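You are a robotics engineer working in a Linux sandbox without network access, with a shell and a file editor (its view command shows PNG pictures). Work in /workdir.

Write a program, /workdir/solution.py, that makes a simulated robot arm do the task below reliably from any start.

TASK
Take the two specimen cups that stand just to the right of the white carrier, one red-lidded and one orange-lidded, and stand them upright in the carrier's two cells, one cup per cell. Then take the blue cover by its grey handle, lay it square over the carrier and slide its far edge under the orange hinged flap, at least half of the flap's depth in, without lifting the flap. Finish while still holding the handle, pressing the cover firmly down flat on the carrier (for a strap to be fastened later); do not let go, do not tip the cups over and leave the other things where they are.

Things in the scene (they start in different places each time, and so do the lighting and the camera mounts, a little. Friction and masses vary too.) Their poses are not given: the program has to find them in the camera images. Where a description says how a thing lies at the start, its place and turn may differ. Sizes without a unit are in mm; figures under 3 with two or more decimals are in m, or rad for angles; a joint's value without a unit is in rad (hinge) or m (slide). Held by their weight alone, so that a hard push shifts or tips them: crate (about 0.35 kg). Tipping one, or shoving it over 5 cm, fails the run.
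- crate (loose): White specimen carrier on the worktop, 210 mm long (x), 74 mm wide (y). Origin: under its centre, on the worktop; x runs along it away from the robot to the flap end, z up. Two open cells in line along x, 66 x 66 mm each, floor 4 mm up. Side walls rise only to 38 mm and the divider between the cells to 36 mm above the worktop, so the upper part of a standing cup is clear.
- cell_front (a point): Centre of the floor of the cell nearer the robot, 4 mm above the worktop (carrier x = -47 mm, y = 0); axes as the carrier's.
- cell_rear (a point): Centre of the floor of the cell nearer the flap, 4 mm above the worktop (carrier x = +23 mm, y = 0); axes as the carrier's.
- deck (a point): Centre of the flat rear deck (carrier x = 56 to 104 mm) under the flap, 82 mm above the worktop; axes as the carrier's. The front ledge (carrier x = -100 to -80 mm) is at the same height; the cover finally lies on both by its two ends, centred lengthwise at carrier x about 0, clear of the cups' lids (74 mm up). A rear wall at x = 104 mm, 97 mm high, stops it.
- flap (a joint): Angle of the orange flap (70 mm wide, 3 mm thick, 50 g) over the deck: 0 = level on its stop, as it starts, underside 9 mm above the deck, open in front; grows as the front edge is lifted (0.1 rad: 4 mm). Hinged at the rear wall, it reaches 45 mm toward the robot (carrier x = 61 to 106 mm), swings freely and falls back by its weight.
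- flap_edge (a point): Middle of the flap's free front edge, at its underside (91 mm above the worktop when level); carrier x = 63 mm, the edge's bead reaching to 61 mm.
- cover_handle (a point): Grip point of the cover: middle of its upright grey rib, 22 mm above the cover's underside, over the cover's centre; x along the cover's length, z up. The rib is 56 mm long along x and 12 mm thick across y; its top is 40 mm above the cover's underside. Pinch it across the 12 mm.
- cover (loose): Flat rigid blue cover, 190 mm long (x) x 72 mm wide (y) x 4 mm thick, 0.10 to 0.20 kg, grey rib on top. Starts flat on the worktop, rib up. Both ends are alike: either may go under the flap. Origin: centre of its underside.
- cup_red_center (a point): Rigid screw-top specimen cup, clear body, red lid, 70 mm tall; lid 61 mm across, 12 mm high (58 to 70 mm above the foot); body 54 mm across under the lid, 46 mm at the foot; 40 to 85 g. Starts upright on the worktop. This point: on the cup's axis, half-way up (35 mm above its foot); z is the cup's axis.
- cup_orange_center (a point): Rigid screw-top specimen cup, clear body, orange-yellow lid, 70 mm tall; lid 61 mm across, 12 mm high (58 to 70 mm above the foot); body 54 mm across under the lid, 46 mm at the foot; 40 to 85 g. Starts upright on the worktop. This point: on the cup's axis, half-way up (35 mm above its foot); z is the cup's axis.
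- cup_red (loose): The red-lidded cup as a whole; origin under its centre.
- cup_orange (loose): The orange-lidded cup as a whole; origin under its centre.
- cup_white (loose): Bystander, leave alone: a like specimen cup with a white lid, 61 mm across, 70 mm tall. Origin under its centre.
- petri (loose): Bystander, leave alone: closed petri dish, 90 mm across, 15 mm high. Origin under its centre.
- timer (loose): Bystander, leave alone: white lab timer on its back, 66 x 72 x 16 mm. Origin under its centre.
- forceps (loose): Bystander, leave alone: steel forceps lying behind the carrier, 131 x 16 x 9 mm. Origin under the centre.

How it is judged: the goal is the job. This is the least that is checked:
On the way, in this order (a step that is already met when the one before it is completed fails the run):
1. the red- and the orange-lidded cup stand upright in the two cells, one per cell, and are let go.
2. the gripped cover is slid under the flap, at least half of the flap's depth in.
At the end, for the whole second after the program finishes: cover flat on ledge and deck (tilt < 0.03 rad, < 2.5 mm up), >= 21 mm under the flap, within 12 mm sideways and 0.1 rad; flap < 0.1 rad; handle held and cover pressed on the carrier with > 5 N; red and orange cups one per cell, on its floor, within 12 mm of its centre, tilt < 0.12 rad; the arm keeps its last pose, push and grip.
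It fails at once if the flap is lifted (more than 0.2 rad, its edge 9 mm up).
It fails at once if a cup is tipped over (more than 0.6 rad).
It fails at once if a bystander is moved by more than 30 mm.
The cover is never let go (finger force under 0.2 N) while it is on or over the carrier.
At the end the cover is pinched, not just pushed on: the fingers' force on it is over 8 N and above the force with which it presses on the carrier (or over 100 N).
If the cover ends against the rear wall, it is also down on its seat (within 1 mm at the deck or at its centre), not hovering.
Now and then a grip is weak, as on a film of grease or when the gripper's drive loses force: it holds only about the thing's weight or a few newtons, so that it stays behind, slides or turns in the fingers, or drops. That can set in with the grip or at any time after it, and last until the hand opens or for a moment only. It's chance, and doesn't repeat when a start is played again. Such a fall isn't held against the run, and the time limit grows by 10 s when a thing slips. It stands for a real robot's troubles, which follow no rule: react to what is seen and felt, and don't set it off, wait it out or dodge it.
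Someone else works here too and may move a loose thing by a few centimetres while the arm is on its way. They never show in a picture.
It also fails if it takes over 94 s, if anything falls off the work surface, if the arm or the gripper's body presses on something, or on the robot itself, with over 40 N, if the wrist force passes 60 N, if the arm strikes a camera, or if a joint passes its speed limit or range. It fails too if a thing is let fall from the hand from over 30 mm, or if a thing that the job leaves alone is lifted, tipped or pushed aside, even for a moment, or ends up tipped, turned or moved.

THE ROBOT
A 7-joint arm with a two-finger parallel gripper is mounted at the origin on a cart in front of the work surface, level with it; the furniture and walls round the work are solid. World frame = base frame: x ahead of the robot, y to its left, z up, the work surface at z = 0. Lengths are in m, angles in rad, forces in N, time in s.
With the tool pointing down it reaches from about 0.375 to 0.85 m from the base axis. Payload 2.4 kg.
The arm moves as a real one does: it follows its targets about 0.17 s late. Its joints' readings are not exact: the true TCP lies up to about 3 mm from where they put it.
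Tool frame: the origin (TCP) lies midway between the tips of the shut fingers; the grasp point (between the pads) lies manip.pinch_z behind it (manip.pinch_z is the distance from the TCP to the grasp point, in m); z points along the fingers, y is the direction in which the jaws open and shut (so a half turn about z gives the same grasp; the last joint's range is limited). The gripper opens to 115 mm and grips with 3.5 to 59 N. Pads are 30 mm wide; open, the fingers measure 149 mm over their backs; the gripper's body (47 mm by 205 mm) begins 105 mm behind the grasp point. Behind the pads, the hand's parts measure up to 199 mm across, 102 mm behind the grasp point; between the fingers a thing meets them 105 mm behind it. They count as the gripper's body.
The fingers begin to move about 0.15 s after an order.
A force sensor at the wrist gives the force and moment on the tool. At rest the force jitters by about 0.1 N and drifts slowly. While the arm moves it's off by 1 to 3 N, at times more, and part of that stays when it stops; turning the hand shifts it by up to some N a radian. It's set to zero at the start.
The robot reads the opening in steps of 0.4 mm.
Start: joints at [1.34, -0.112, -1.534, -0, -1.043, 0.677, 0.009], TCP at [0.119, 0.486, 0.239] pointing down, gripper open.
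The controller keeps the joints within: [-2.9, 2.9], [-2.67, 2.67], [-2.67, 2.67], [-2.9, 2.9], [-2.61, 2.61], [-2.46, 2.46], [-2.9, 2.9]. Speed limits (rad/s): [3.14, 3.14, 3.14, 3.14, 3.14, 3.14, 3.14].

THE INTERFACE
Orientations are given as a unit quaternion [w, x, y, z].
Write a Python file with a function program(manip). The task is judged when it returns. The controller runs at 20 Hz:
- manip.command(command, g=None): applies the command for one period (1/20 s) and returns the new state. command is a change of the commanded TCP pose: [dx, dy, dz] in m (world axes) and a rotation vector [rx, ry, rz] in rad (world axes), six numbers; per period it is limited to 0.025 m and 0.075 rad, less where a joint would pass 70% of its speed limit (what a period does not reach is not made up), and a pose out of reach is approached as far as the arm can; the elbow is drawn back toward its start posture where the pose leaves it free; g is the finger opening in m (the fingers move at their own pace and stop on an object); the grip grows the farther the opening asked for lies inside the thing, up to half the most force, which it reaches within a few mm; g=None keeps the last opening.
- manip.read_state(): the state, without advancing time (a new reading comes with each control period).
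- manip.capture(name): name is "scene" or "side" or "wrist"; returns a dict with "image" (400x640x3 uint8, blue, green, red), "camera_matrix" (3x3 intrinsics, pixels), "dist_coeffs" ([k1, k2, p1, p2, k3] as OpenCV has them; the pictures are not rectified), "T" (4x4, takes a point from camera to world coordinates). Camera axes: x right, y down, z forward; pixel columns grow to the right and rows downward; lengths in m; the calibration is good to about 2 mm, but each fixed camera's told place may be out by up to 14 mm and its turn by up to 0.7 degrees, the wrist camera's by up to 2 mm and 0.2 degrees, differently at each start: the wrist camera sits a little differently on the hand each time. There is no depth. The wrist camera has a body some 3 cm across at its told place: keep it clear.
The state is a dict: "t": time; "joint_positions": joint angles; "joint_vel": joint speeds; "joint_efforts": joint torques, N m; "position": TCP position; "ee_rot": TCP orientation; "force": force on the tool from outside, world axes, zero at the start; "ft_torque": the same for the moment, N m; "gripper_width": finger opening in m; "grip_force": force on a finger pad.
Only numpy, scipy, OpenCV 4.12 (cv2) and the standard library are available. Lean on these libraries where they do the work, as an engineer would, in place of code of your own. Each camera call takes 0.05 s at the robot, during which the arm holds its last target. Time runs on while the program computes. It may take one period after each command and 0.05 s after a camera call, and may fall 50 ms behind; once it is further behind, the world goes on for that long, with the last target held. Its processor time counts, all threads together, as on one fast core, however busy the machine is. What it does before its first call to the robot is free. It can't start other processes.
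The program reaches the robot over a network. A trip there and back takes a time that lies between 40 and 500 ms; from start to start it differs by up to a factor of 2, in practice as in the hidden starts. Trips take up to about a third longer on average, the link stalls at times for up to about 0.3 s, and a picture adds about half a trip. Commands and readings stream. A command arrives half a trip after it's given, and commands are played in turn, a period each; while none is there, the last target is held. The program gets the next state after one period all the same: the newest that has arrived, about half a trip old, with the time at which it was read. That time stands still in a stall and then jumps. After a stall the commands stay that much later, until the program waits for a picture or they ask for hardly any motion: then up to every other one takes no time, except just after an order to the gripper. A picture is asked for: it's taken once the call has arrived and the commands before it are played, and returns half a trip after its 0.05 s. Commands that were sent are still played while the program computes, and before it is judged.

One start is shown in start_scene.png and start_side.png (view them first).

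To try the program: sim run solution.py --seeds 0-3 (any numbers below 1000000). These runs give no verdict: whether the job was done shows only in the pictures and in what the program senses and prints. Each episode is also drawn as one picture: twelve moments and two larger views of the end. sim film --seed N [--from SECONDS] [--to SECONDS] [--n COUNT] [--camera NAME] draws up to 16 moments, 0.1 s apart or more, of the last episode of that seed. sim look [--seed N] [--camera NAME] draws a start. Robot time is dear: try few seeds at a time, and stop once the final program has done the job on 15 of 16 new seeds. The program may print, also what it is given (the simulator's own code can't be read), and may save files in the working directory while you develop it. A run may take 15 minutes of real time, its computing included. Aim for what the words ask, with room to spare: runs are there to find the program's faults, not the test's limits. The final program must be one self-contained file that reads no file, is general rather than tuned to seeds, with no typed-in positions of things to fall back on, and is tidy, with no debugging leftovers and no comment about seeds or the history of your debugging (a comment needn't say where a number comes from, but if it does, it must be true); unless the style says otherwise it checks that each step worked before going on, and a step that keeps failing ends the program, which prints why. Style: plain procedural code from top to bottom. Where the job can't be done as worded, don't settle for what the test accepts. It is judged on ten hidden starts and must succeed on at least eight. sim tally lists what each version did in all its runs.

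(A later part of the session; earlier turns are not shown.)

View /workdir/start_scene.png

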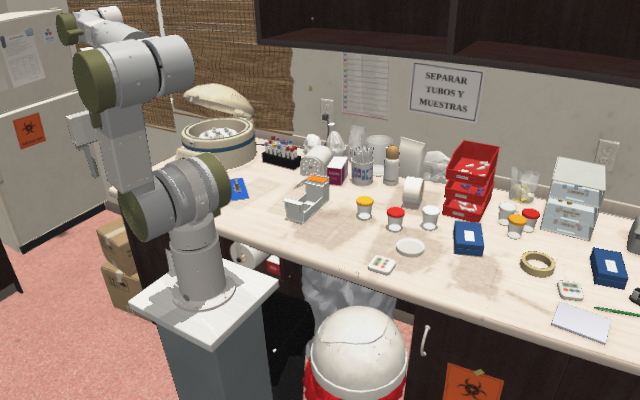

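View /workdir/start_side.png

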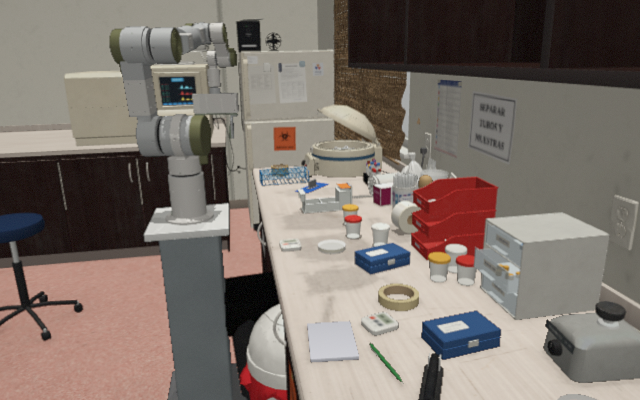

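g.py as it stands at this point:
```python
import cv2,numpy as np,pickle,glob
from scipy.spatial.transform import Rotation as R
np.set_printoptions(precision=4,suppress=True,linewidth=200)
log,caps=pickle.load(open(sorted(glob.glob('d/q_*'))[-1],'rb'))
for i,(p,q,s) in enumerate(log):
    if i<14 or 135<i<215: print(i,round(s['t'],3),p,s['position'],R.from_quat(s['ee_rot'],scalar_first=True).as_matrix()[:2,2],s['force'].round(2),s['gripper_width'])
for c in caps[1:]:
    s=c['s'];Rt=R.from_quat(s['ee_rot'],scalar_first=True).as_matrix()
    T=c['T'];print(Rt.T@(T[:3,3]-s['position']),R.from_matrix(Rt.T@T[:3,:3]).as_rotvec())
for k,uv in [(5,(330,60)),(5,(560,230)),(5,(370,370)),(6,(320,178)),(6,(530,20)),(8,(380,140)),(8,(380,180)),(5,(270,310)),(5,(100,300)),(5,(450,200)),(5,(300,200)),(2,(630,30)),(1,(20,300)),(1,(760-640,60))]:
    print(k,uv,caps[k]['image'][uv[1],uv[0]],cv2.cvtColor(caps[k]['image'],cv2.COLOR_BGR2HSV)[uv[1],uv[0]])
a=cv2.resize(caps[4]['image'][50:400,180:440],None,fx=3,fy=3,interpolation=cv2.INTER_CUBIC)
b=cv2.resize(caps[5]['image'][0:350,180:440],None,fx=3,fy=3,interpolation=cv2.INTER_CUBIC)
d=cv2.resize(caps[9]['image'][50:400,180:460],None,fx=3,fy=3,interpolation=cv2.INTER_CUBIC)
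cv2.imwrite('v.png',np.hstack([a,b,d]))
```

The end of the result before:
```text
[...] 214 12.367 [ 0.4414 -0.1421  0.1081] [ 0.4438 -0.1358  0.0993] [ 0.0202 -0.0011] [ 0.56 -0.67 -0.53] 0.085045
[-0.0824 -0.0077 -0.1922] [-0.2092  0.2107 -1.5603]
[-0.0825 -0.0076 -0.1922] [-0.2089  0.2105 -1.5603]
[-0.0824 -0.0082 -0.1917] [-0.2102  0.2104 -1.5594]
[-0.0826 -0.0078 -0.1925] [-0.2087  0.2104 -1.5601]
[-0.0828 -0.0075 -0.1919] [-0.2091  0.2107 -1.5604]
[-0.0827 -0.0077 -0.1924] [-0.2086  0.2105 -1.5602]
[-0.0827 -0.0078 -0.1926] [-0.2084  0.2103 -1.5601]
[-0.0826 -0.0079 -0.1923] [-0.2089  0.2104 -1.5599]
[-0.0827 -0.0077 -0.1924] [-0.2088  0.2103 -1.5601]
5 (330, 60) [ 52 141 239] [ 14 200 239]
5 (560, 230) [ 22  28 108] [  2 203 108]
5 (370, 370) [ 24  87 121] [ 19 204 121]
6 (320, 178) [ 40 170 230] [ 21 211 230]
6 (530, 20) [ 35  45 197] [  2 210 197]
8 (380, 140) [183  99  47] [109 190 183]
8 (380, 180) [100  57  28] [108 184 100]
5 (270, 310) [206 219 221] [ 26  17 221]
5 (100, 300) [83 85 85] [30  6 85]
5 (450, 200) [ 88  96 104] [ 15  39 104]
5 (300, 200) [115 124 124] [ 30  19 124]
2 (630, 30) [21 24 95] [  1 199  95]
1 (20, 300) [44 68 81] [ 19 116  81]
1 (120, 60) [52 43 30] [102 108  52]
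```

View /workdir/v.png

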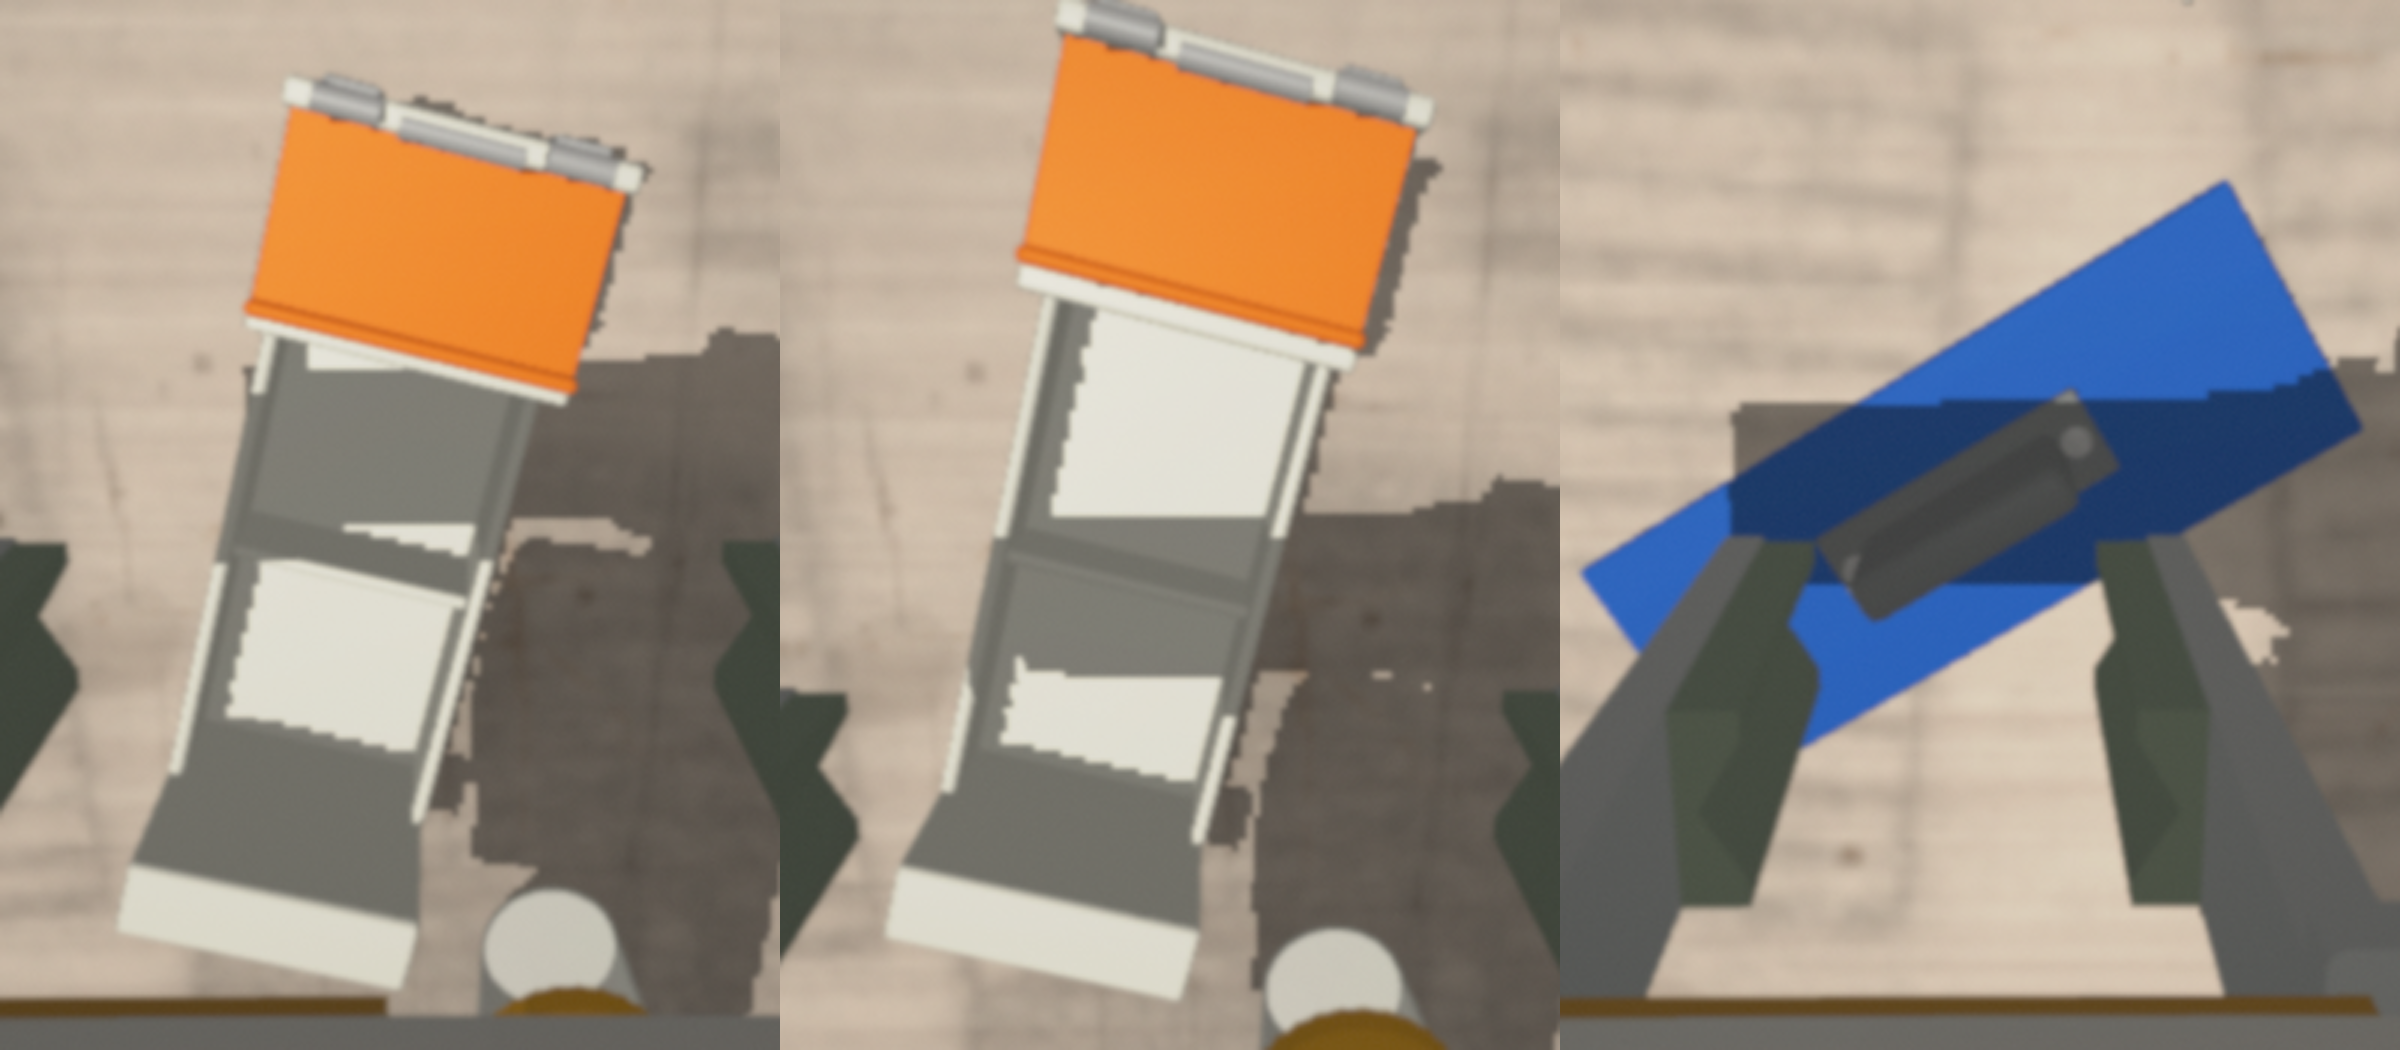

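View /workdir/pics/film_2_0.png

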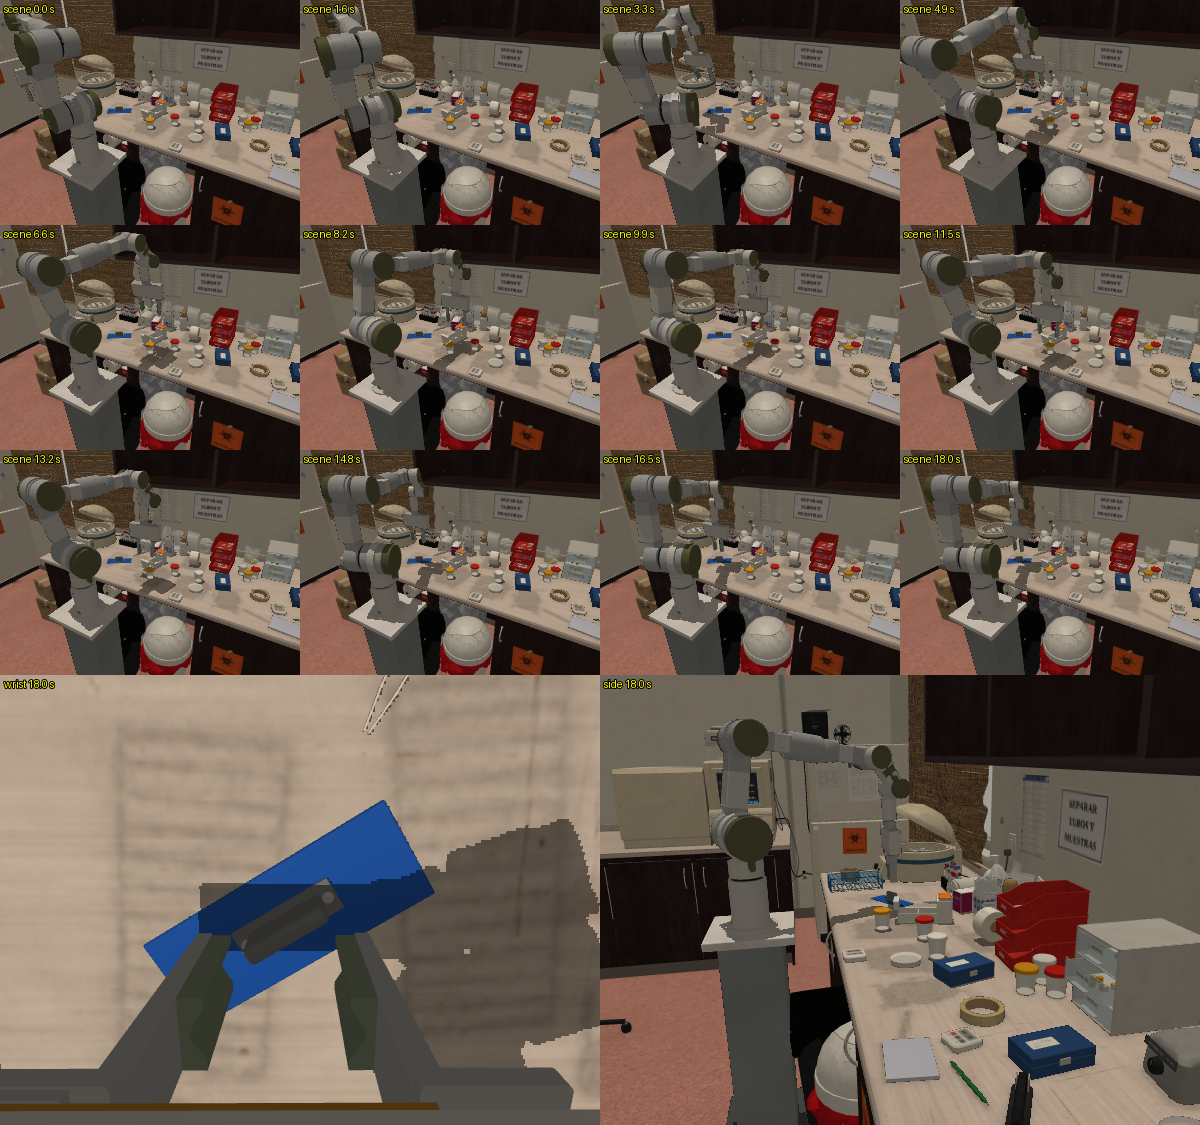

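```bash
cd /workdir; for i in $(seq 7 36); do sim look --seed $i --camera scene | sed 's/picture: //' ; done > looks.txt; cat > g.py <<'E'
import cv2,numpy as np,pickle,glob
o=pickle.load(open(sorted(glob.glob('d/p_*'))[0],'rb'));c=o['scene']
xs,ys=np.meshgrid(np.arange(.85,.3,-.0025),np.arange(.5,-.6,-.0035*2.5/3.5),indexing='ij')
P=np.stack([xs,ys,xs*0+.07],-1).reshape(-1,3);Ti=np.linalg.inv(c['T'])
uv=cv2.projectPoints(P,cv2.Rodrigues(Ti[:3,:3])[0],Ti[:3,3],c['camera_matrix'],c['dist_coeffs'])[0].reshape(*xs.shape,2).astype('f4')
sift=cv2.SIFT_create();k0,d0=sift.detectAndCompute(c['image'],None);out=[]
for f in open('looks.txt').read().split():
    im=cv2.imread(f);k,d=sift.detectAndCompute(im,None)
    m=[a for a,b in cv2.BFMatcher().knnMatch(d,d0,k=2) if a.distance<.75*b.distance and k0[a.trainIdx].pt[0]>250 and k0[a.trainIdx].pt[1]>130]
    H=cv2.findHomography(np.float32([k[a.queryIdx].pt for a in m]),np.float32([k0[a.trainIdx].pt for a in m]),cv2.RANSAC,2)[0]
    r=cv2.remap(cv2.warpPerspective(im,H,(640,400)),uv,None,cv2.INTER_CUBIC)
    for y in range(0,440,40): cv2.line(r,(y,0),(y,8),(0,0,0))
    for x in range(20,220,40): cv2.line(r,(0,x),(8,x),(0,255,0))
    cv2.putText(r,str(7+len(out)),(10,210),0,.6,(0,0,255),2);out.append(r)
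cv2.imwrite('v.png',np.vstack([np.hstack(out[i:i+5]) for i in range(0,30,5)]))
E
python3 g.py
```

View /workdir/v.png

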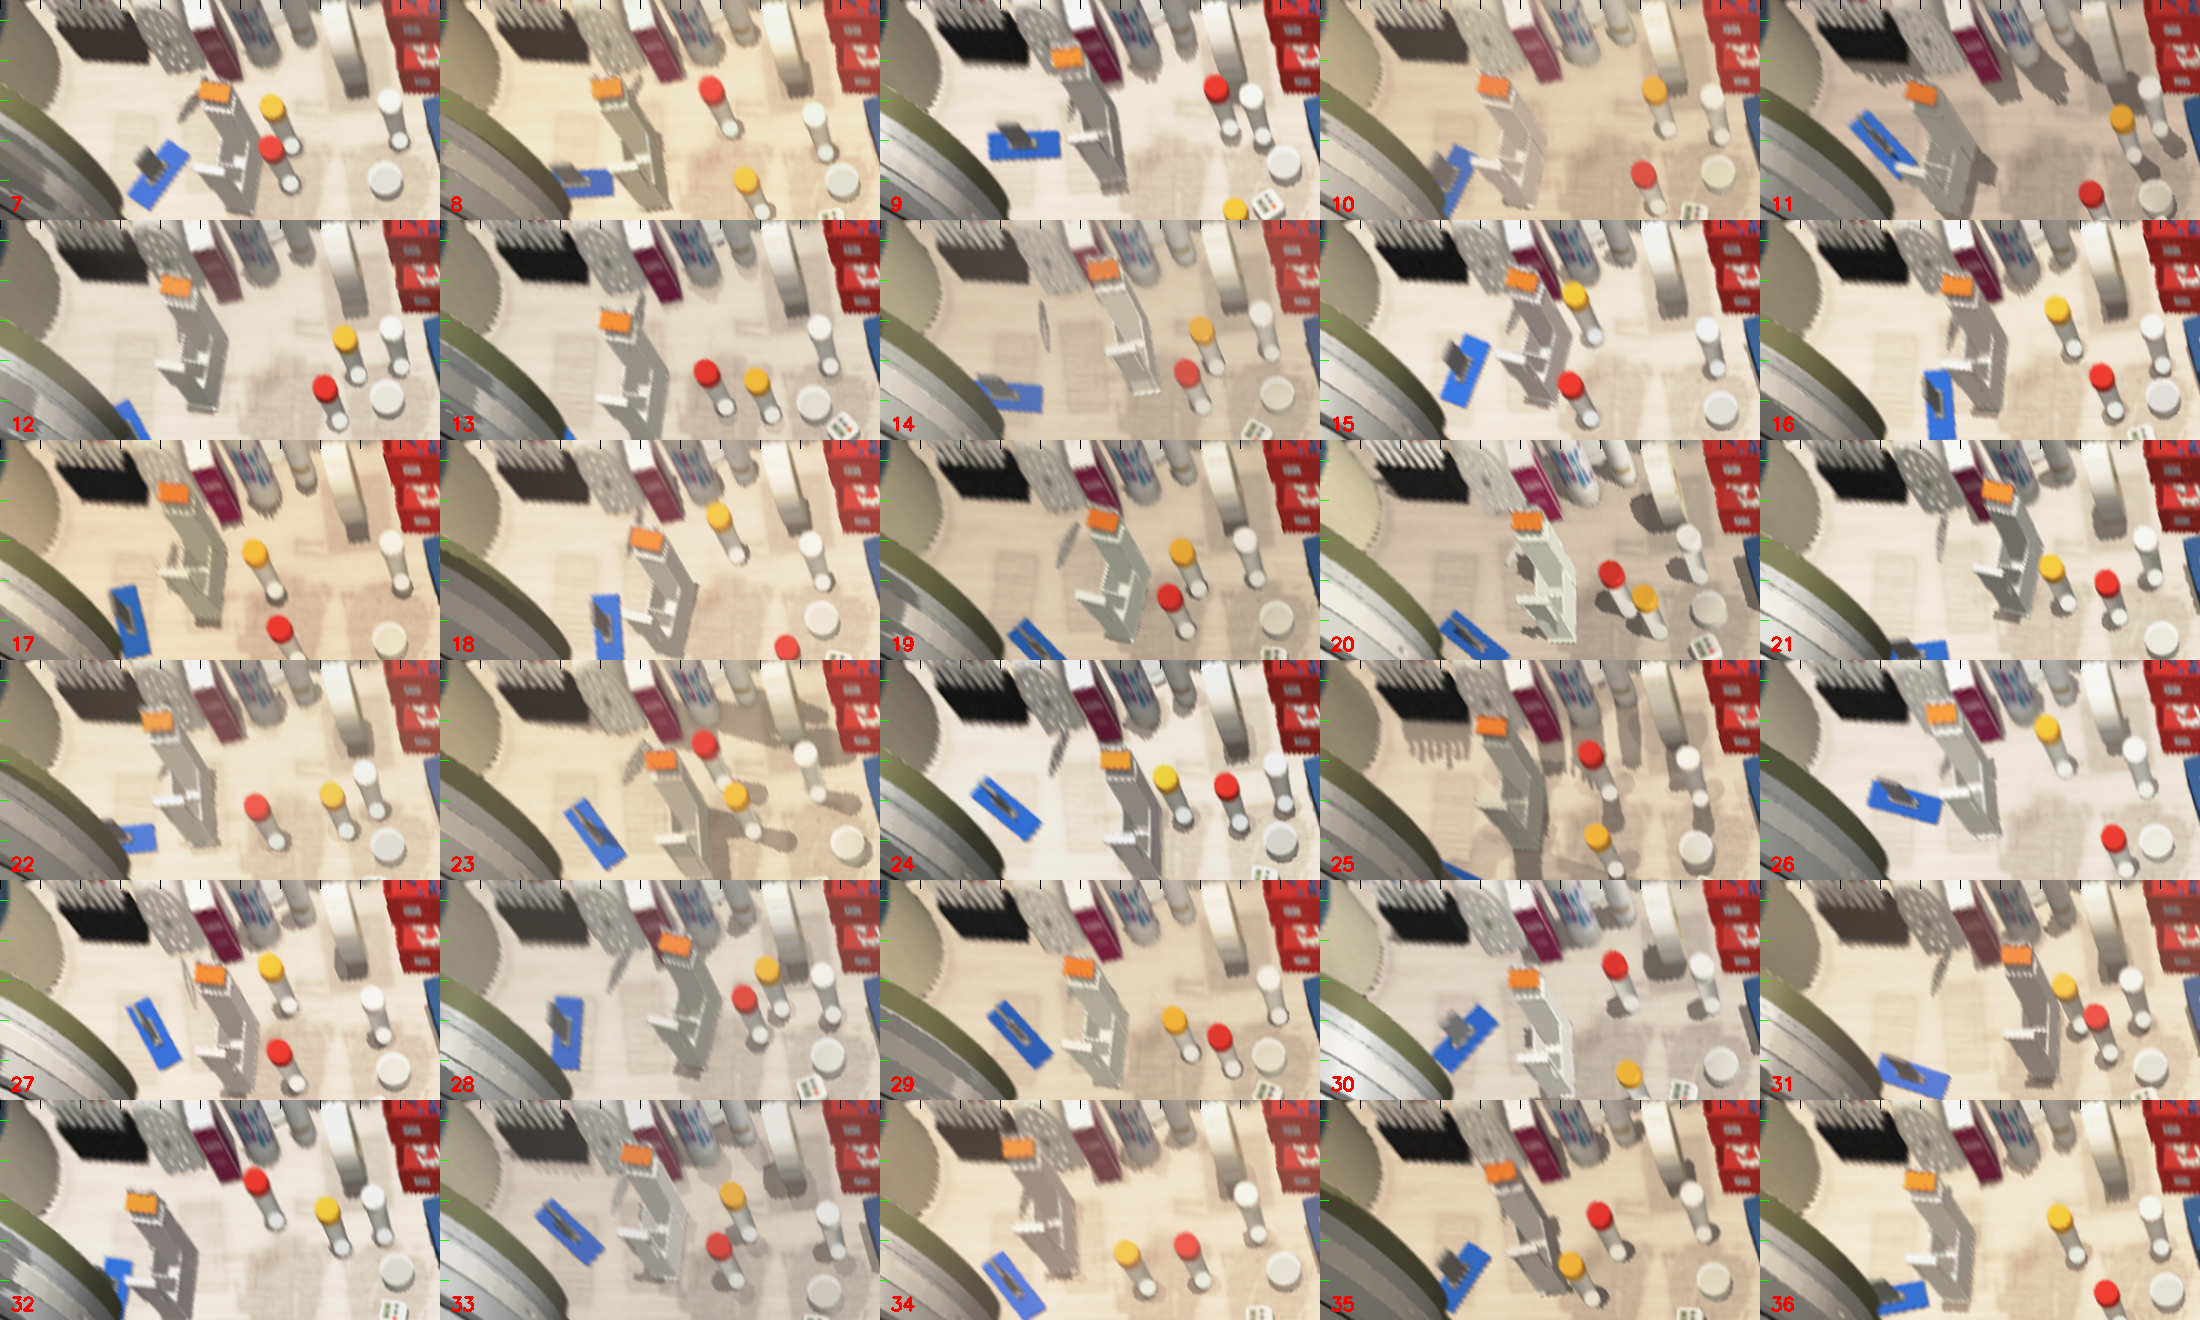

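```bash
cd /workdir; cat > p1.py <<'E'
"""Put two specimen cups in the carrier, slide the cover under the flap and press it down.

Everything is located with the wrist camera, by fitting the known shapes to the
outlines of coloured patches. A hand pose is [x, y, z, yaw, pitch]; at yaw 0 the
jaws open along world y and the camera is on the side away from the robot.
A thing's pose is [x, y, yaw].
"""
import cv2
import numpy as np
from scipy.optimize import least_squares
from scipy.spatial.transform import Rotation

# Sizes of the things (m); carrier figures are in the carrier's frame.
LID_R, LID_LOW, LID_TOP = 0.0305, 0.058, 0.070
CELL_X, CELL_FLOOR = (-0.047, 0.023), 0.004
SEAT_Z = 0.082
FLAP_X, FLAP_HALF_W, FLAP_Z = (0.061, 0.103), 0.035, (0.092, 0.094)
COVER_HALF, COVER_T = np.array([0.095, 0.036]), 0.004

# Hue ranges (OpenCV units) and a blue-green-red mix that is zero on greys.
COLOURS = {
    "red": ((172, 186), (-0.5, -0.5, 1.0)),
    "orange": ((8, 36), (-1.0, 0.0, 1.0)),
    "blue": ((98, 122), (1.0, 0.0, -1.0)),
}


# ---------------------------------------------------------------- geometry

def turn(yaw):
    return np.array([[np.cos(yaw), -np.sin(yaw)], [np.sin(yaw), np.cos(yaw)]])


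def to_world(frame, xy):
    return frame[:2] + np.asarray(xy) @ turn(frame[2]).T


def to_local(frame, xy):
    return (np.asarray(xy) - frame[:2]) @ turn(frame[2])


def wrap(angle, period=2 * np.pi):
    return (angle + period / 2) % period - period / 2


def box_distance(xy, centre, half):
    """Signed distance from points to an axis-aligned rectangle."""
    d = np.abs(xy - centre) - half
    return np.linalg.norm(np.maximum(d, 0), axis=-1) + np.minimum(d.max(axis=-1), 0)


def hand_rotation(pose):
    return Rotation.from_euler("ZY", [pose[3], np.pi - pose[4]])


def measured_rotation(state):
    return Rotation.from_quat(state["ee_rot"], scalar_first=True)


# -------------------------------------------------------------- perception

def project(view, points):
    inverse = np.linalg.inv(view["T"])
    return cv2.projectPoints(np.asarray(points, float), cv2.Rodrigues(inverse[:3, :3])[0], inverse[:3, 3],
                             view["camera_matrix"], view["dist_coeffs"])[0][:, 0]


def prepare(view, state):
    """Add to a wrist picture the hand's pose, balanced colours and the mask of what the hand hides."""
    view["tcp"], view["rot"] = state["position"], measured_rotation(state)
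    hidden = np.ones(view["image"].shape[:2], np.uint8)
    hidden[4:-4, 4:-4] = 0
    gap = state["gripper_width"] / 2
    parts = [((-0.1, 0.1), (-0.135, -0.125))]
    for side in (-1, 1):
        parts.append(((side * (gap - 0.002), side * (gap + 0.019)), (-0.11, 0.001)))
        parts.append(((side * gap, side * 0.1), (-0.13, -0.10)))
    for ys, zs in parts:
        corners = [(x, y, z) for x in (-0.017, 0.017) for y in ys for z in zs]
        pixels = project(view, view["tcp"] + view["rot"].apply(corners))
        cv2.fillConvexPoly(hidden, cv2.convexHull(np.int32(pixels)), 1)
    view["hidden"] = cv2.dilate(hidden, np.ones((7, 7), np.uint8))
    worktop = np.median(view["image"][:240:4, ::4].reshape(-1, 3), axis=0)
    view["colour"] = view["image"].astype(np.float32) * np.float32(worktop.min() / worktop)
    view["hsv"] = cv2.cvtColor(view["colour"].astype(np.uint8), cv2.COLOR_BGR2HSV)
    return view


def outlines(view, colour):
    """For each patch of a colour, the world directions of the rays through its free edge."""
    (low, high), mix = COLOURS[colour]
    hue, saturation, value = cv2.split(view["hsv"])
    mask = ((hue.astype(int) - low) % 180 <= high - low) & (saturation > 95) & (value > 30)
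    mask = cv2.morphologyEx(np.uint8(mask & (view["hidden"] == 0)), cv2.MORPH_OPEN, np.ones((3, 3), np.uint8))
    chroma = view["colour"] @ np.float32(mix)
    near_hidden = cv2.dilate(view["hidden"], np.ones((5, 5), np.uint8))
    across = np.arange(-3.5, 3.51, 0.5)
    patches = []
    for contour in cv2.findContours(mask, cv2.RETR_EXTERNAL, cv2.CHAIN_APPROX_NONE)[0]:
        if cv2.contourArea(contour) < 400:
            continue
        pixels = contour[:, 0]
        tangent = np.roll(pixels, -3, 0) - np.roll(pixels, 3, 0)
        normal = tangent[:, ::-1] * [-1, 1] / (np.linalg.norm(tangent, axis=1, keepdims=True) + 1e-9)
        # The edge lies where the colour has faded by half along the outward normal.
        samples = np.float32(pixels[:, None] + across[:, None] * normal[:, None])
        profile = cv2.remap(chroma, samples, None, cv2.INTER_LINEAR, borderMode=cv2.BORDER_REPLICATE)
        contrast = profile[:, :1] - profile[:, -1:]
        share = np.clip((profile - profile[:, -1:]) / np.maximum(contrast, 1), 0, 1)
        edge = pixels + normal * (across[0] + np.trapezoid(share, across))[:, None]
        edge = edge[(near_hidden[pixels[:, 1], pixels[:, 0]] == 0) & (contrast[:, 0] > 15)]
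        if len(edge) >= 50:
            flat = cv2.undistortPoints(edge[:, None], view["camera_matrix"], view["dist_coeffs"])[:, 0]
            patches.append(np.c_[flat, np.ones(len(flat))] @ view["T"][:3, :3].T)
    return patches


def on_level(eye, rays, z):
    """Where rays from the eye meet the level z."""
    return eye[:2] + rays[:, :2] * ((z - eye[2]) / rays[:, 2:])


def fit(residual, start):
    """Robust fit; returns the parameters and which outline points lie on the shape."""
    for scale in (0.003, 0.0005):
        start = least_squares(residual, start, loss="cauchy", f_scale=scale, x_scale="jac",
                              xtol=1e-5, ftol=1e-4, max_nfev=25).x
    return start, np.abs(residual(start)) < 0.0015


def find_lids(view, colour, foot=0.0):
    """[x, y, foot height] of each upright cup of a colour whose foot is near the given height."""
    eye, lids = view["T"][:3, 3], []
    for rays in outlines(view, colour):
        def residual(q):
            z = q[2] if len(q) > 2 else foot
            return np.minimum(*(np.linalg.norm(on_level(eye, rays, z + h) - q[:2], axis=1)
                                for h in (LID_LOW, LID_TOP))) - LID_R

        centre, radius = cv2.minEnclosingCircle(np.float32(on_level(eye, rays, foot + LID_TOP)))
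        if not 0.7 < radius / LID_R < 1.4:
            continue
        sized, good = fit(residual, np.r_[centre, foot])
        spread = on_level(eye, rays[good], sized[2] + LID_TOP) - sized[:2]
        sectors = np.unique(np.floor(np.arctan2(spread[:, 1], spread[:, 0]) / np.pi * 12))
        if good.mean() > 0.75 and len(sectors) >= 11 and abs(sized[2] - foot) < 0.15 * (eye[2] - foot):
            lids.append(np.r_[fit(residual, sized[:2])[0], sized[2]])
    return lids


def find_carrier(view, guess=None):
    """The carrier's pose, from its flap. Given a guess, the flap's front part is enough."""
    eye = view["T"][:3, 3]
    centre, half = np.array([np.mean(FLAP_X), 0]), np.array([np.ptp(FLAP_X) / 2, FLAP_HALF_W])
    for rays in outlines(view, "orange"):
        levels = [on_level(eye, rays, z) for z in FLAP_Z]
        middle, size, angle = cv2.minAreaRect(np.float32(levels[1]))
        if not 0.055 < max(size) < 0.09 or (guess is None and min(size) < 0.033):
            continue
        yaw = wrap(np.radians(angle) + (np.pi / 2 if size[0] > size[1] else 0), np.pi)

        def residual(q):
            return np.minimum(*(box_distance(to_local(np.r_[q[:2], yaw + q[2]], p), centre, half) for p in levels))

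        start = middle - turn(yaw) @ [FLAP_X[0] + min(size) / 2, 0]
        # The hinge makes the rear edge ragged, so only the front and the sides count.
        front = to_local(np.r_[start, yaw], levels[1])[:, 0] < FLAP_X[1] - 0.006
        levels = [p[front] for p in levels]
        q, good = fit(residual, np.r_[start, 0.0])
        pose = np.r_[q[:2], yaw + q[2]]
        seen = to_local(pose, levels[1][good])
        sides = seen[seen[:, 0] > FLAP_X[0] + 0.003, 1]
        if good.mean() > 0.8 and min((sides > 0).sum(), (sides < 0).sum()) >= 3 and (
                guess is None or np.linalg.norm(pose[:2] - guess[:2]) < 0.09):
            return pose
    return None


def cover_residual(eye, rays, q):
    """Outline error of a cover at [x, y, yaw, height of its underside, slope along its length]."""
    along = turn(q[2])[:, 0]
    errors = []
    for z in (q[3], q[3] + COVER_T):
        reach = (z + q[4] * (eye[:2] - q[:2]) @ along - eye[2]) / (rays[:, 2] - q[4] * rays[:, :2] @ along)
        points = to_local(q, eye[:2] + rays[:, :2] * reach[:, None]) * [np.hypot(1, q[4]), 1]
        errors.append(box_distance(points, 0, COVER_HALF))
    return np.minimum(*errors)


def find_cover(view, z=0.0):
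    """The pose of the cover lying flat at a height."""
    eye = view["T"][:3, 3]
    for rays in sorted(outlines(view, "blue"), key=len, reverse=True):
        middle, size, angle = cv2.minAreaRect(np.float32(on_level(eye, rays, z + COVER_T)))
        if not (0.12 < max(size) < 0.21 and 0.06 < min(size) < 0.09):
            continue
        yaw = np.radians(angle) + (0 if size[0] > size[1] else np.pi / 2)
        spare = turn(yaw) @ [COVER_HALF[0] - max(size) / 2, 0]
        pose, good = max((fit(lambda q: cover_residual(eye, rays, np.r_[q, z, 0]), np.r_[middle + k * spare, yaw])
                          for k in (-1, 1)), key=lambda result: result[1].sum())
        seen = to_local(pose, on_level(eye, rays[good], z + COVER_T))
        if good.mean() > 0.6 and (np.abs(seen[:, 1]) < COVER_HALF[1] - 0.005).sum() > 15:
            return pose
    return None
E
cat > t.py <<'E'
from p1 import *
import pickle,glob,time
np.set_printoptions(precision=4,suppress=True,linewidth=200)
log,caps=pickle.load(open(sorted(glob.glob('d/q_*'))[-1],'rb'))
im=[]
for c in caps[1:]:
    t=time.time();v=prepare(c,c['s'])
    print(find_carrier(v),find_lids(v,'red'),find_lids(v,'orange'),find_cover(v),round(time.time()-t,3))
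    a=v['colour'].astype('u1');a[v['hidden']>0,1]//=2
    for k in COLOURS:
        for r in outlines(v,k):
            for p in project(v,v['T'][:3,3]+r): a[int(round(p[1])),int(round(p[0]))]=(0,255,0)
    im.append(a)
cv2.imwrite('v.png',np.vstack([np.hstack(im[i:i+3]) for i in (0,3,6)]))
E
python3 t.py
```

View /workdir/v.png

```text
None [] [] [0.5386 0.1929 2.1148] 0.049
[ 0.5997 -0.0831 -0.2466] [array([ 0.5639, -0.2686, -0.0275])] [array([ 0.4474, -0.1411, -0.0164])] [0.54   0.1985 2.1025] 0.071
[ 0.5998 -0.0838 -0.2451] [array([ 0.5657, -0.2691, -0.0255])] [array([ 0.4442, -0.142 , -0.0178])] [0.5397 0.1991 2.1107] 0.061
[ 0.6002 -0.0842 -0.2449] [array([ 0.5665, -0.2691, -0.0195])] [] None 0.03
[ 0.6003 -0.0842 -0.2462] [array([ 0.5662, -0.2694, -0.0151])] [] None 0.032
None [array([ 0.5668, -0.2728, -0.0183])] [array([ 0.4463, -0.1418, -0.0107])] None 0.029
None [array([ 0.5671, -0.2722, -0.0148])] [array([ 0.4465, -0.1421, -0.0092])] None 0.031
None [] [] [0.5394 0.1951 2.1245] 0.031
None [] [] [0.5395 0.1946 2.1162] 0.036
```

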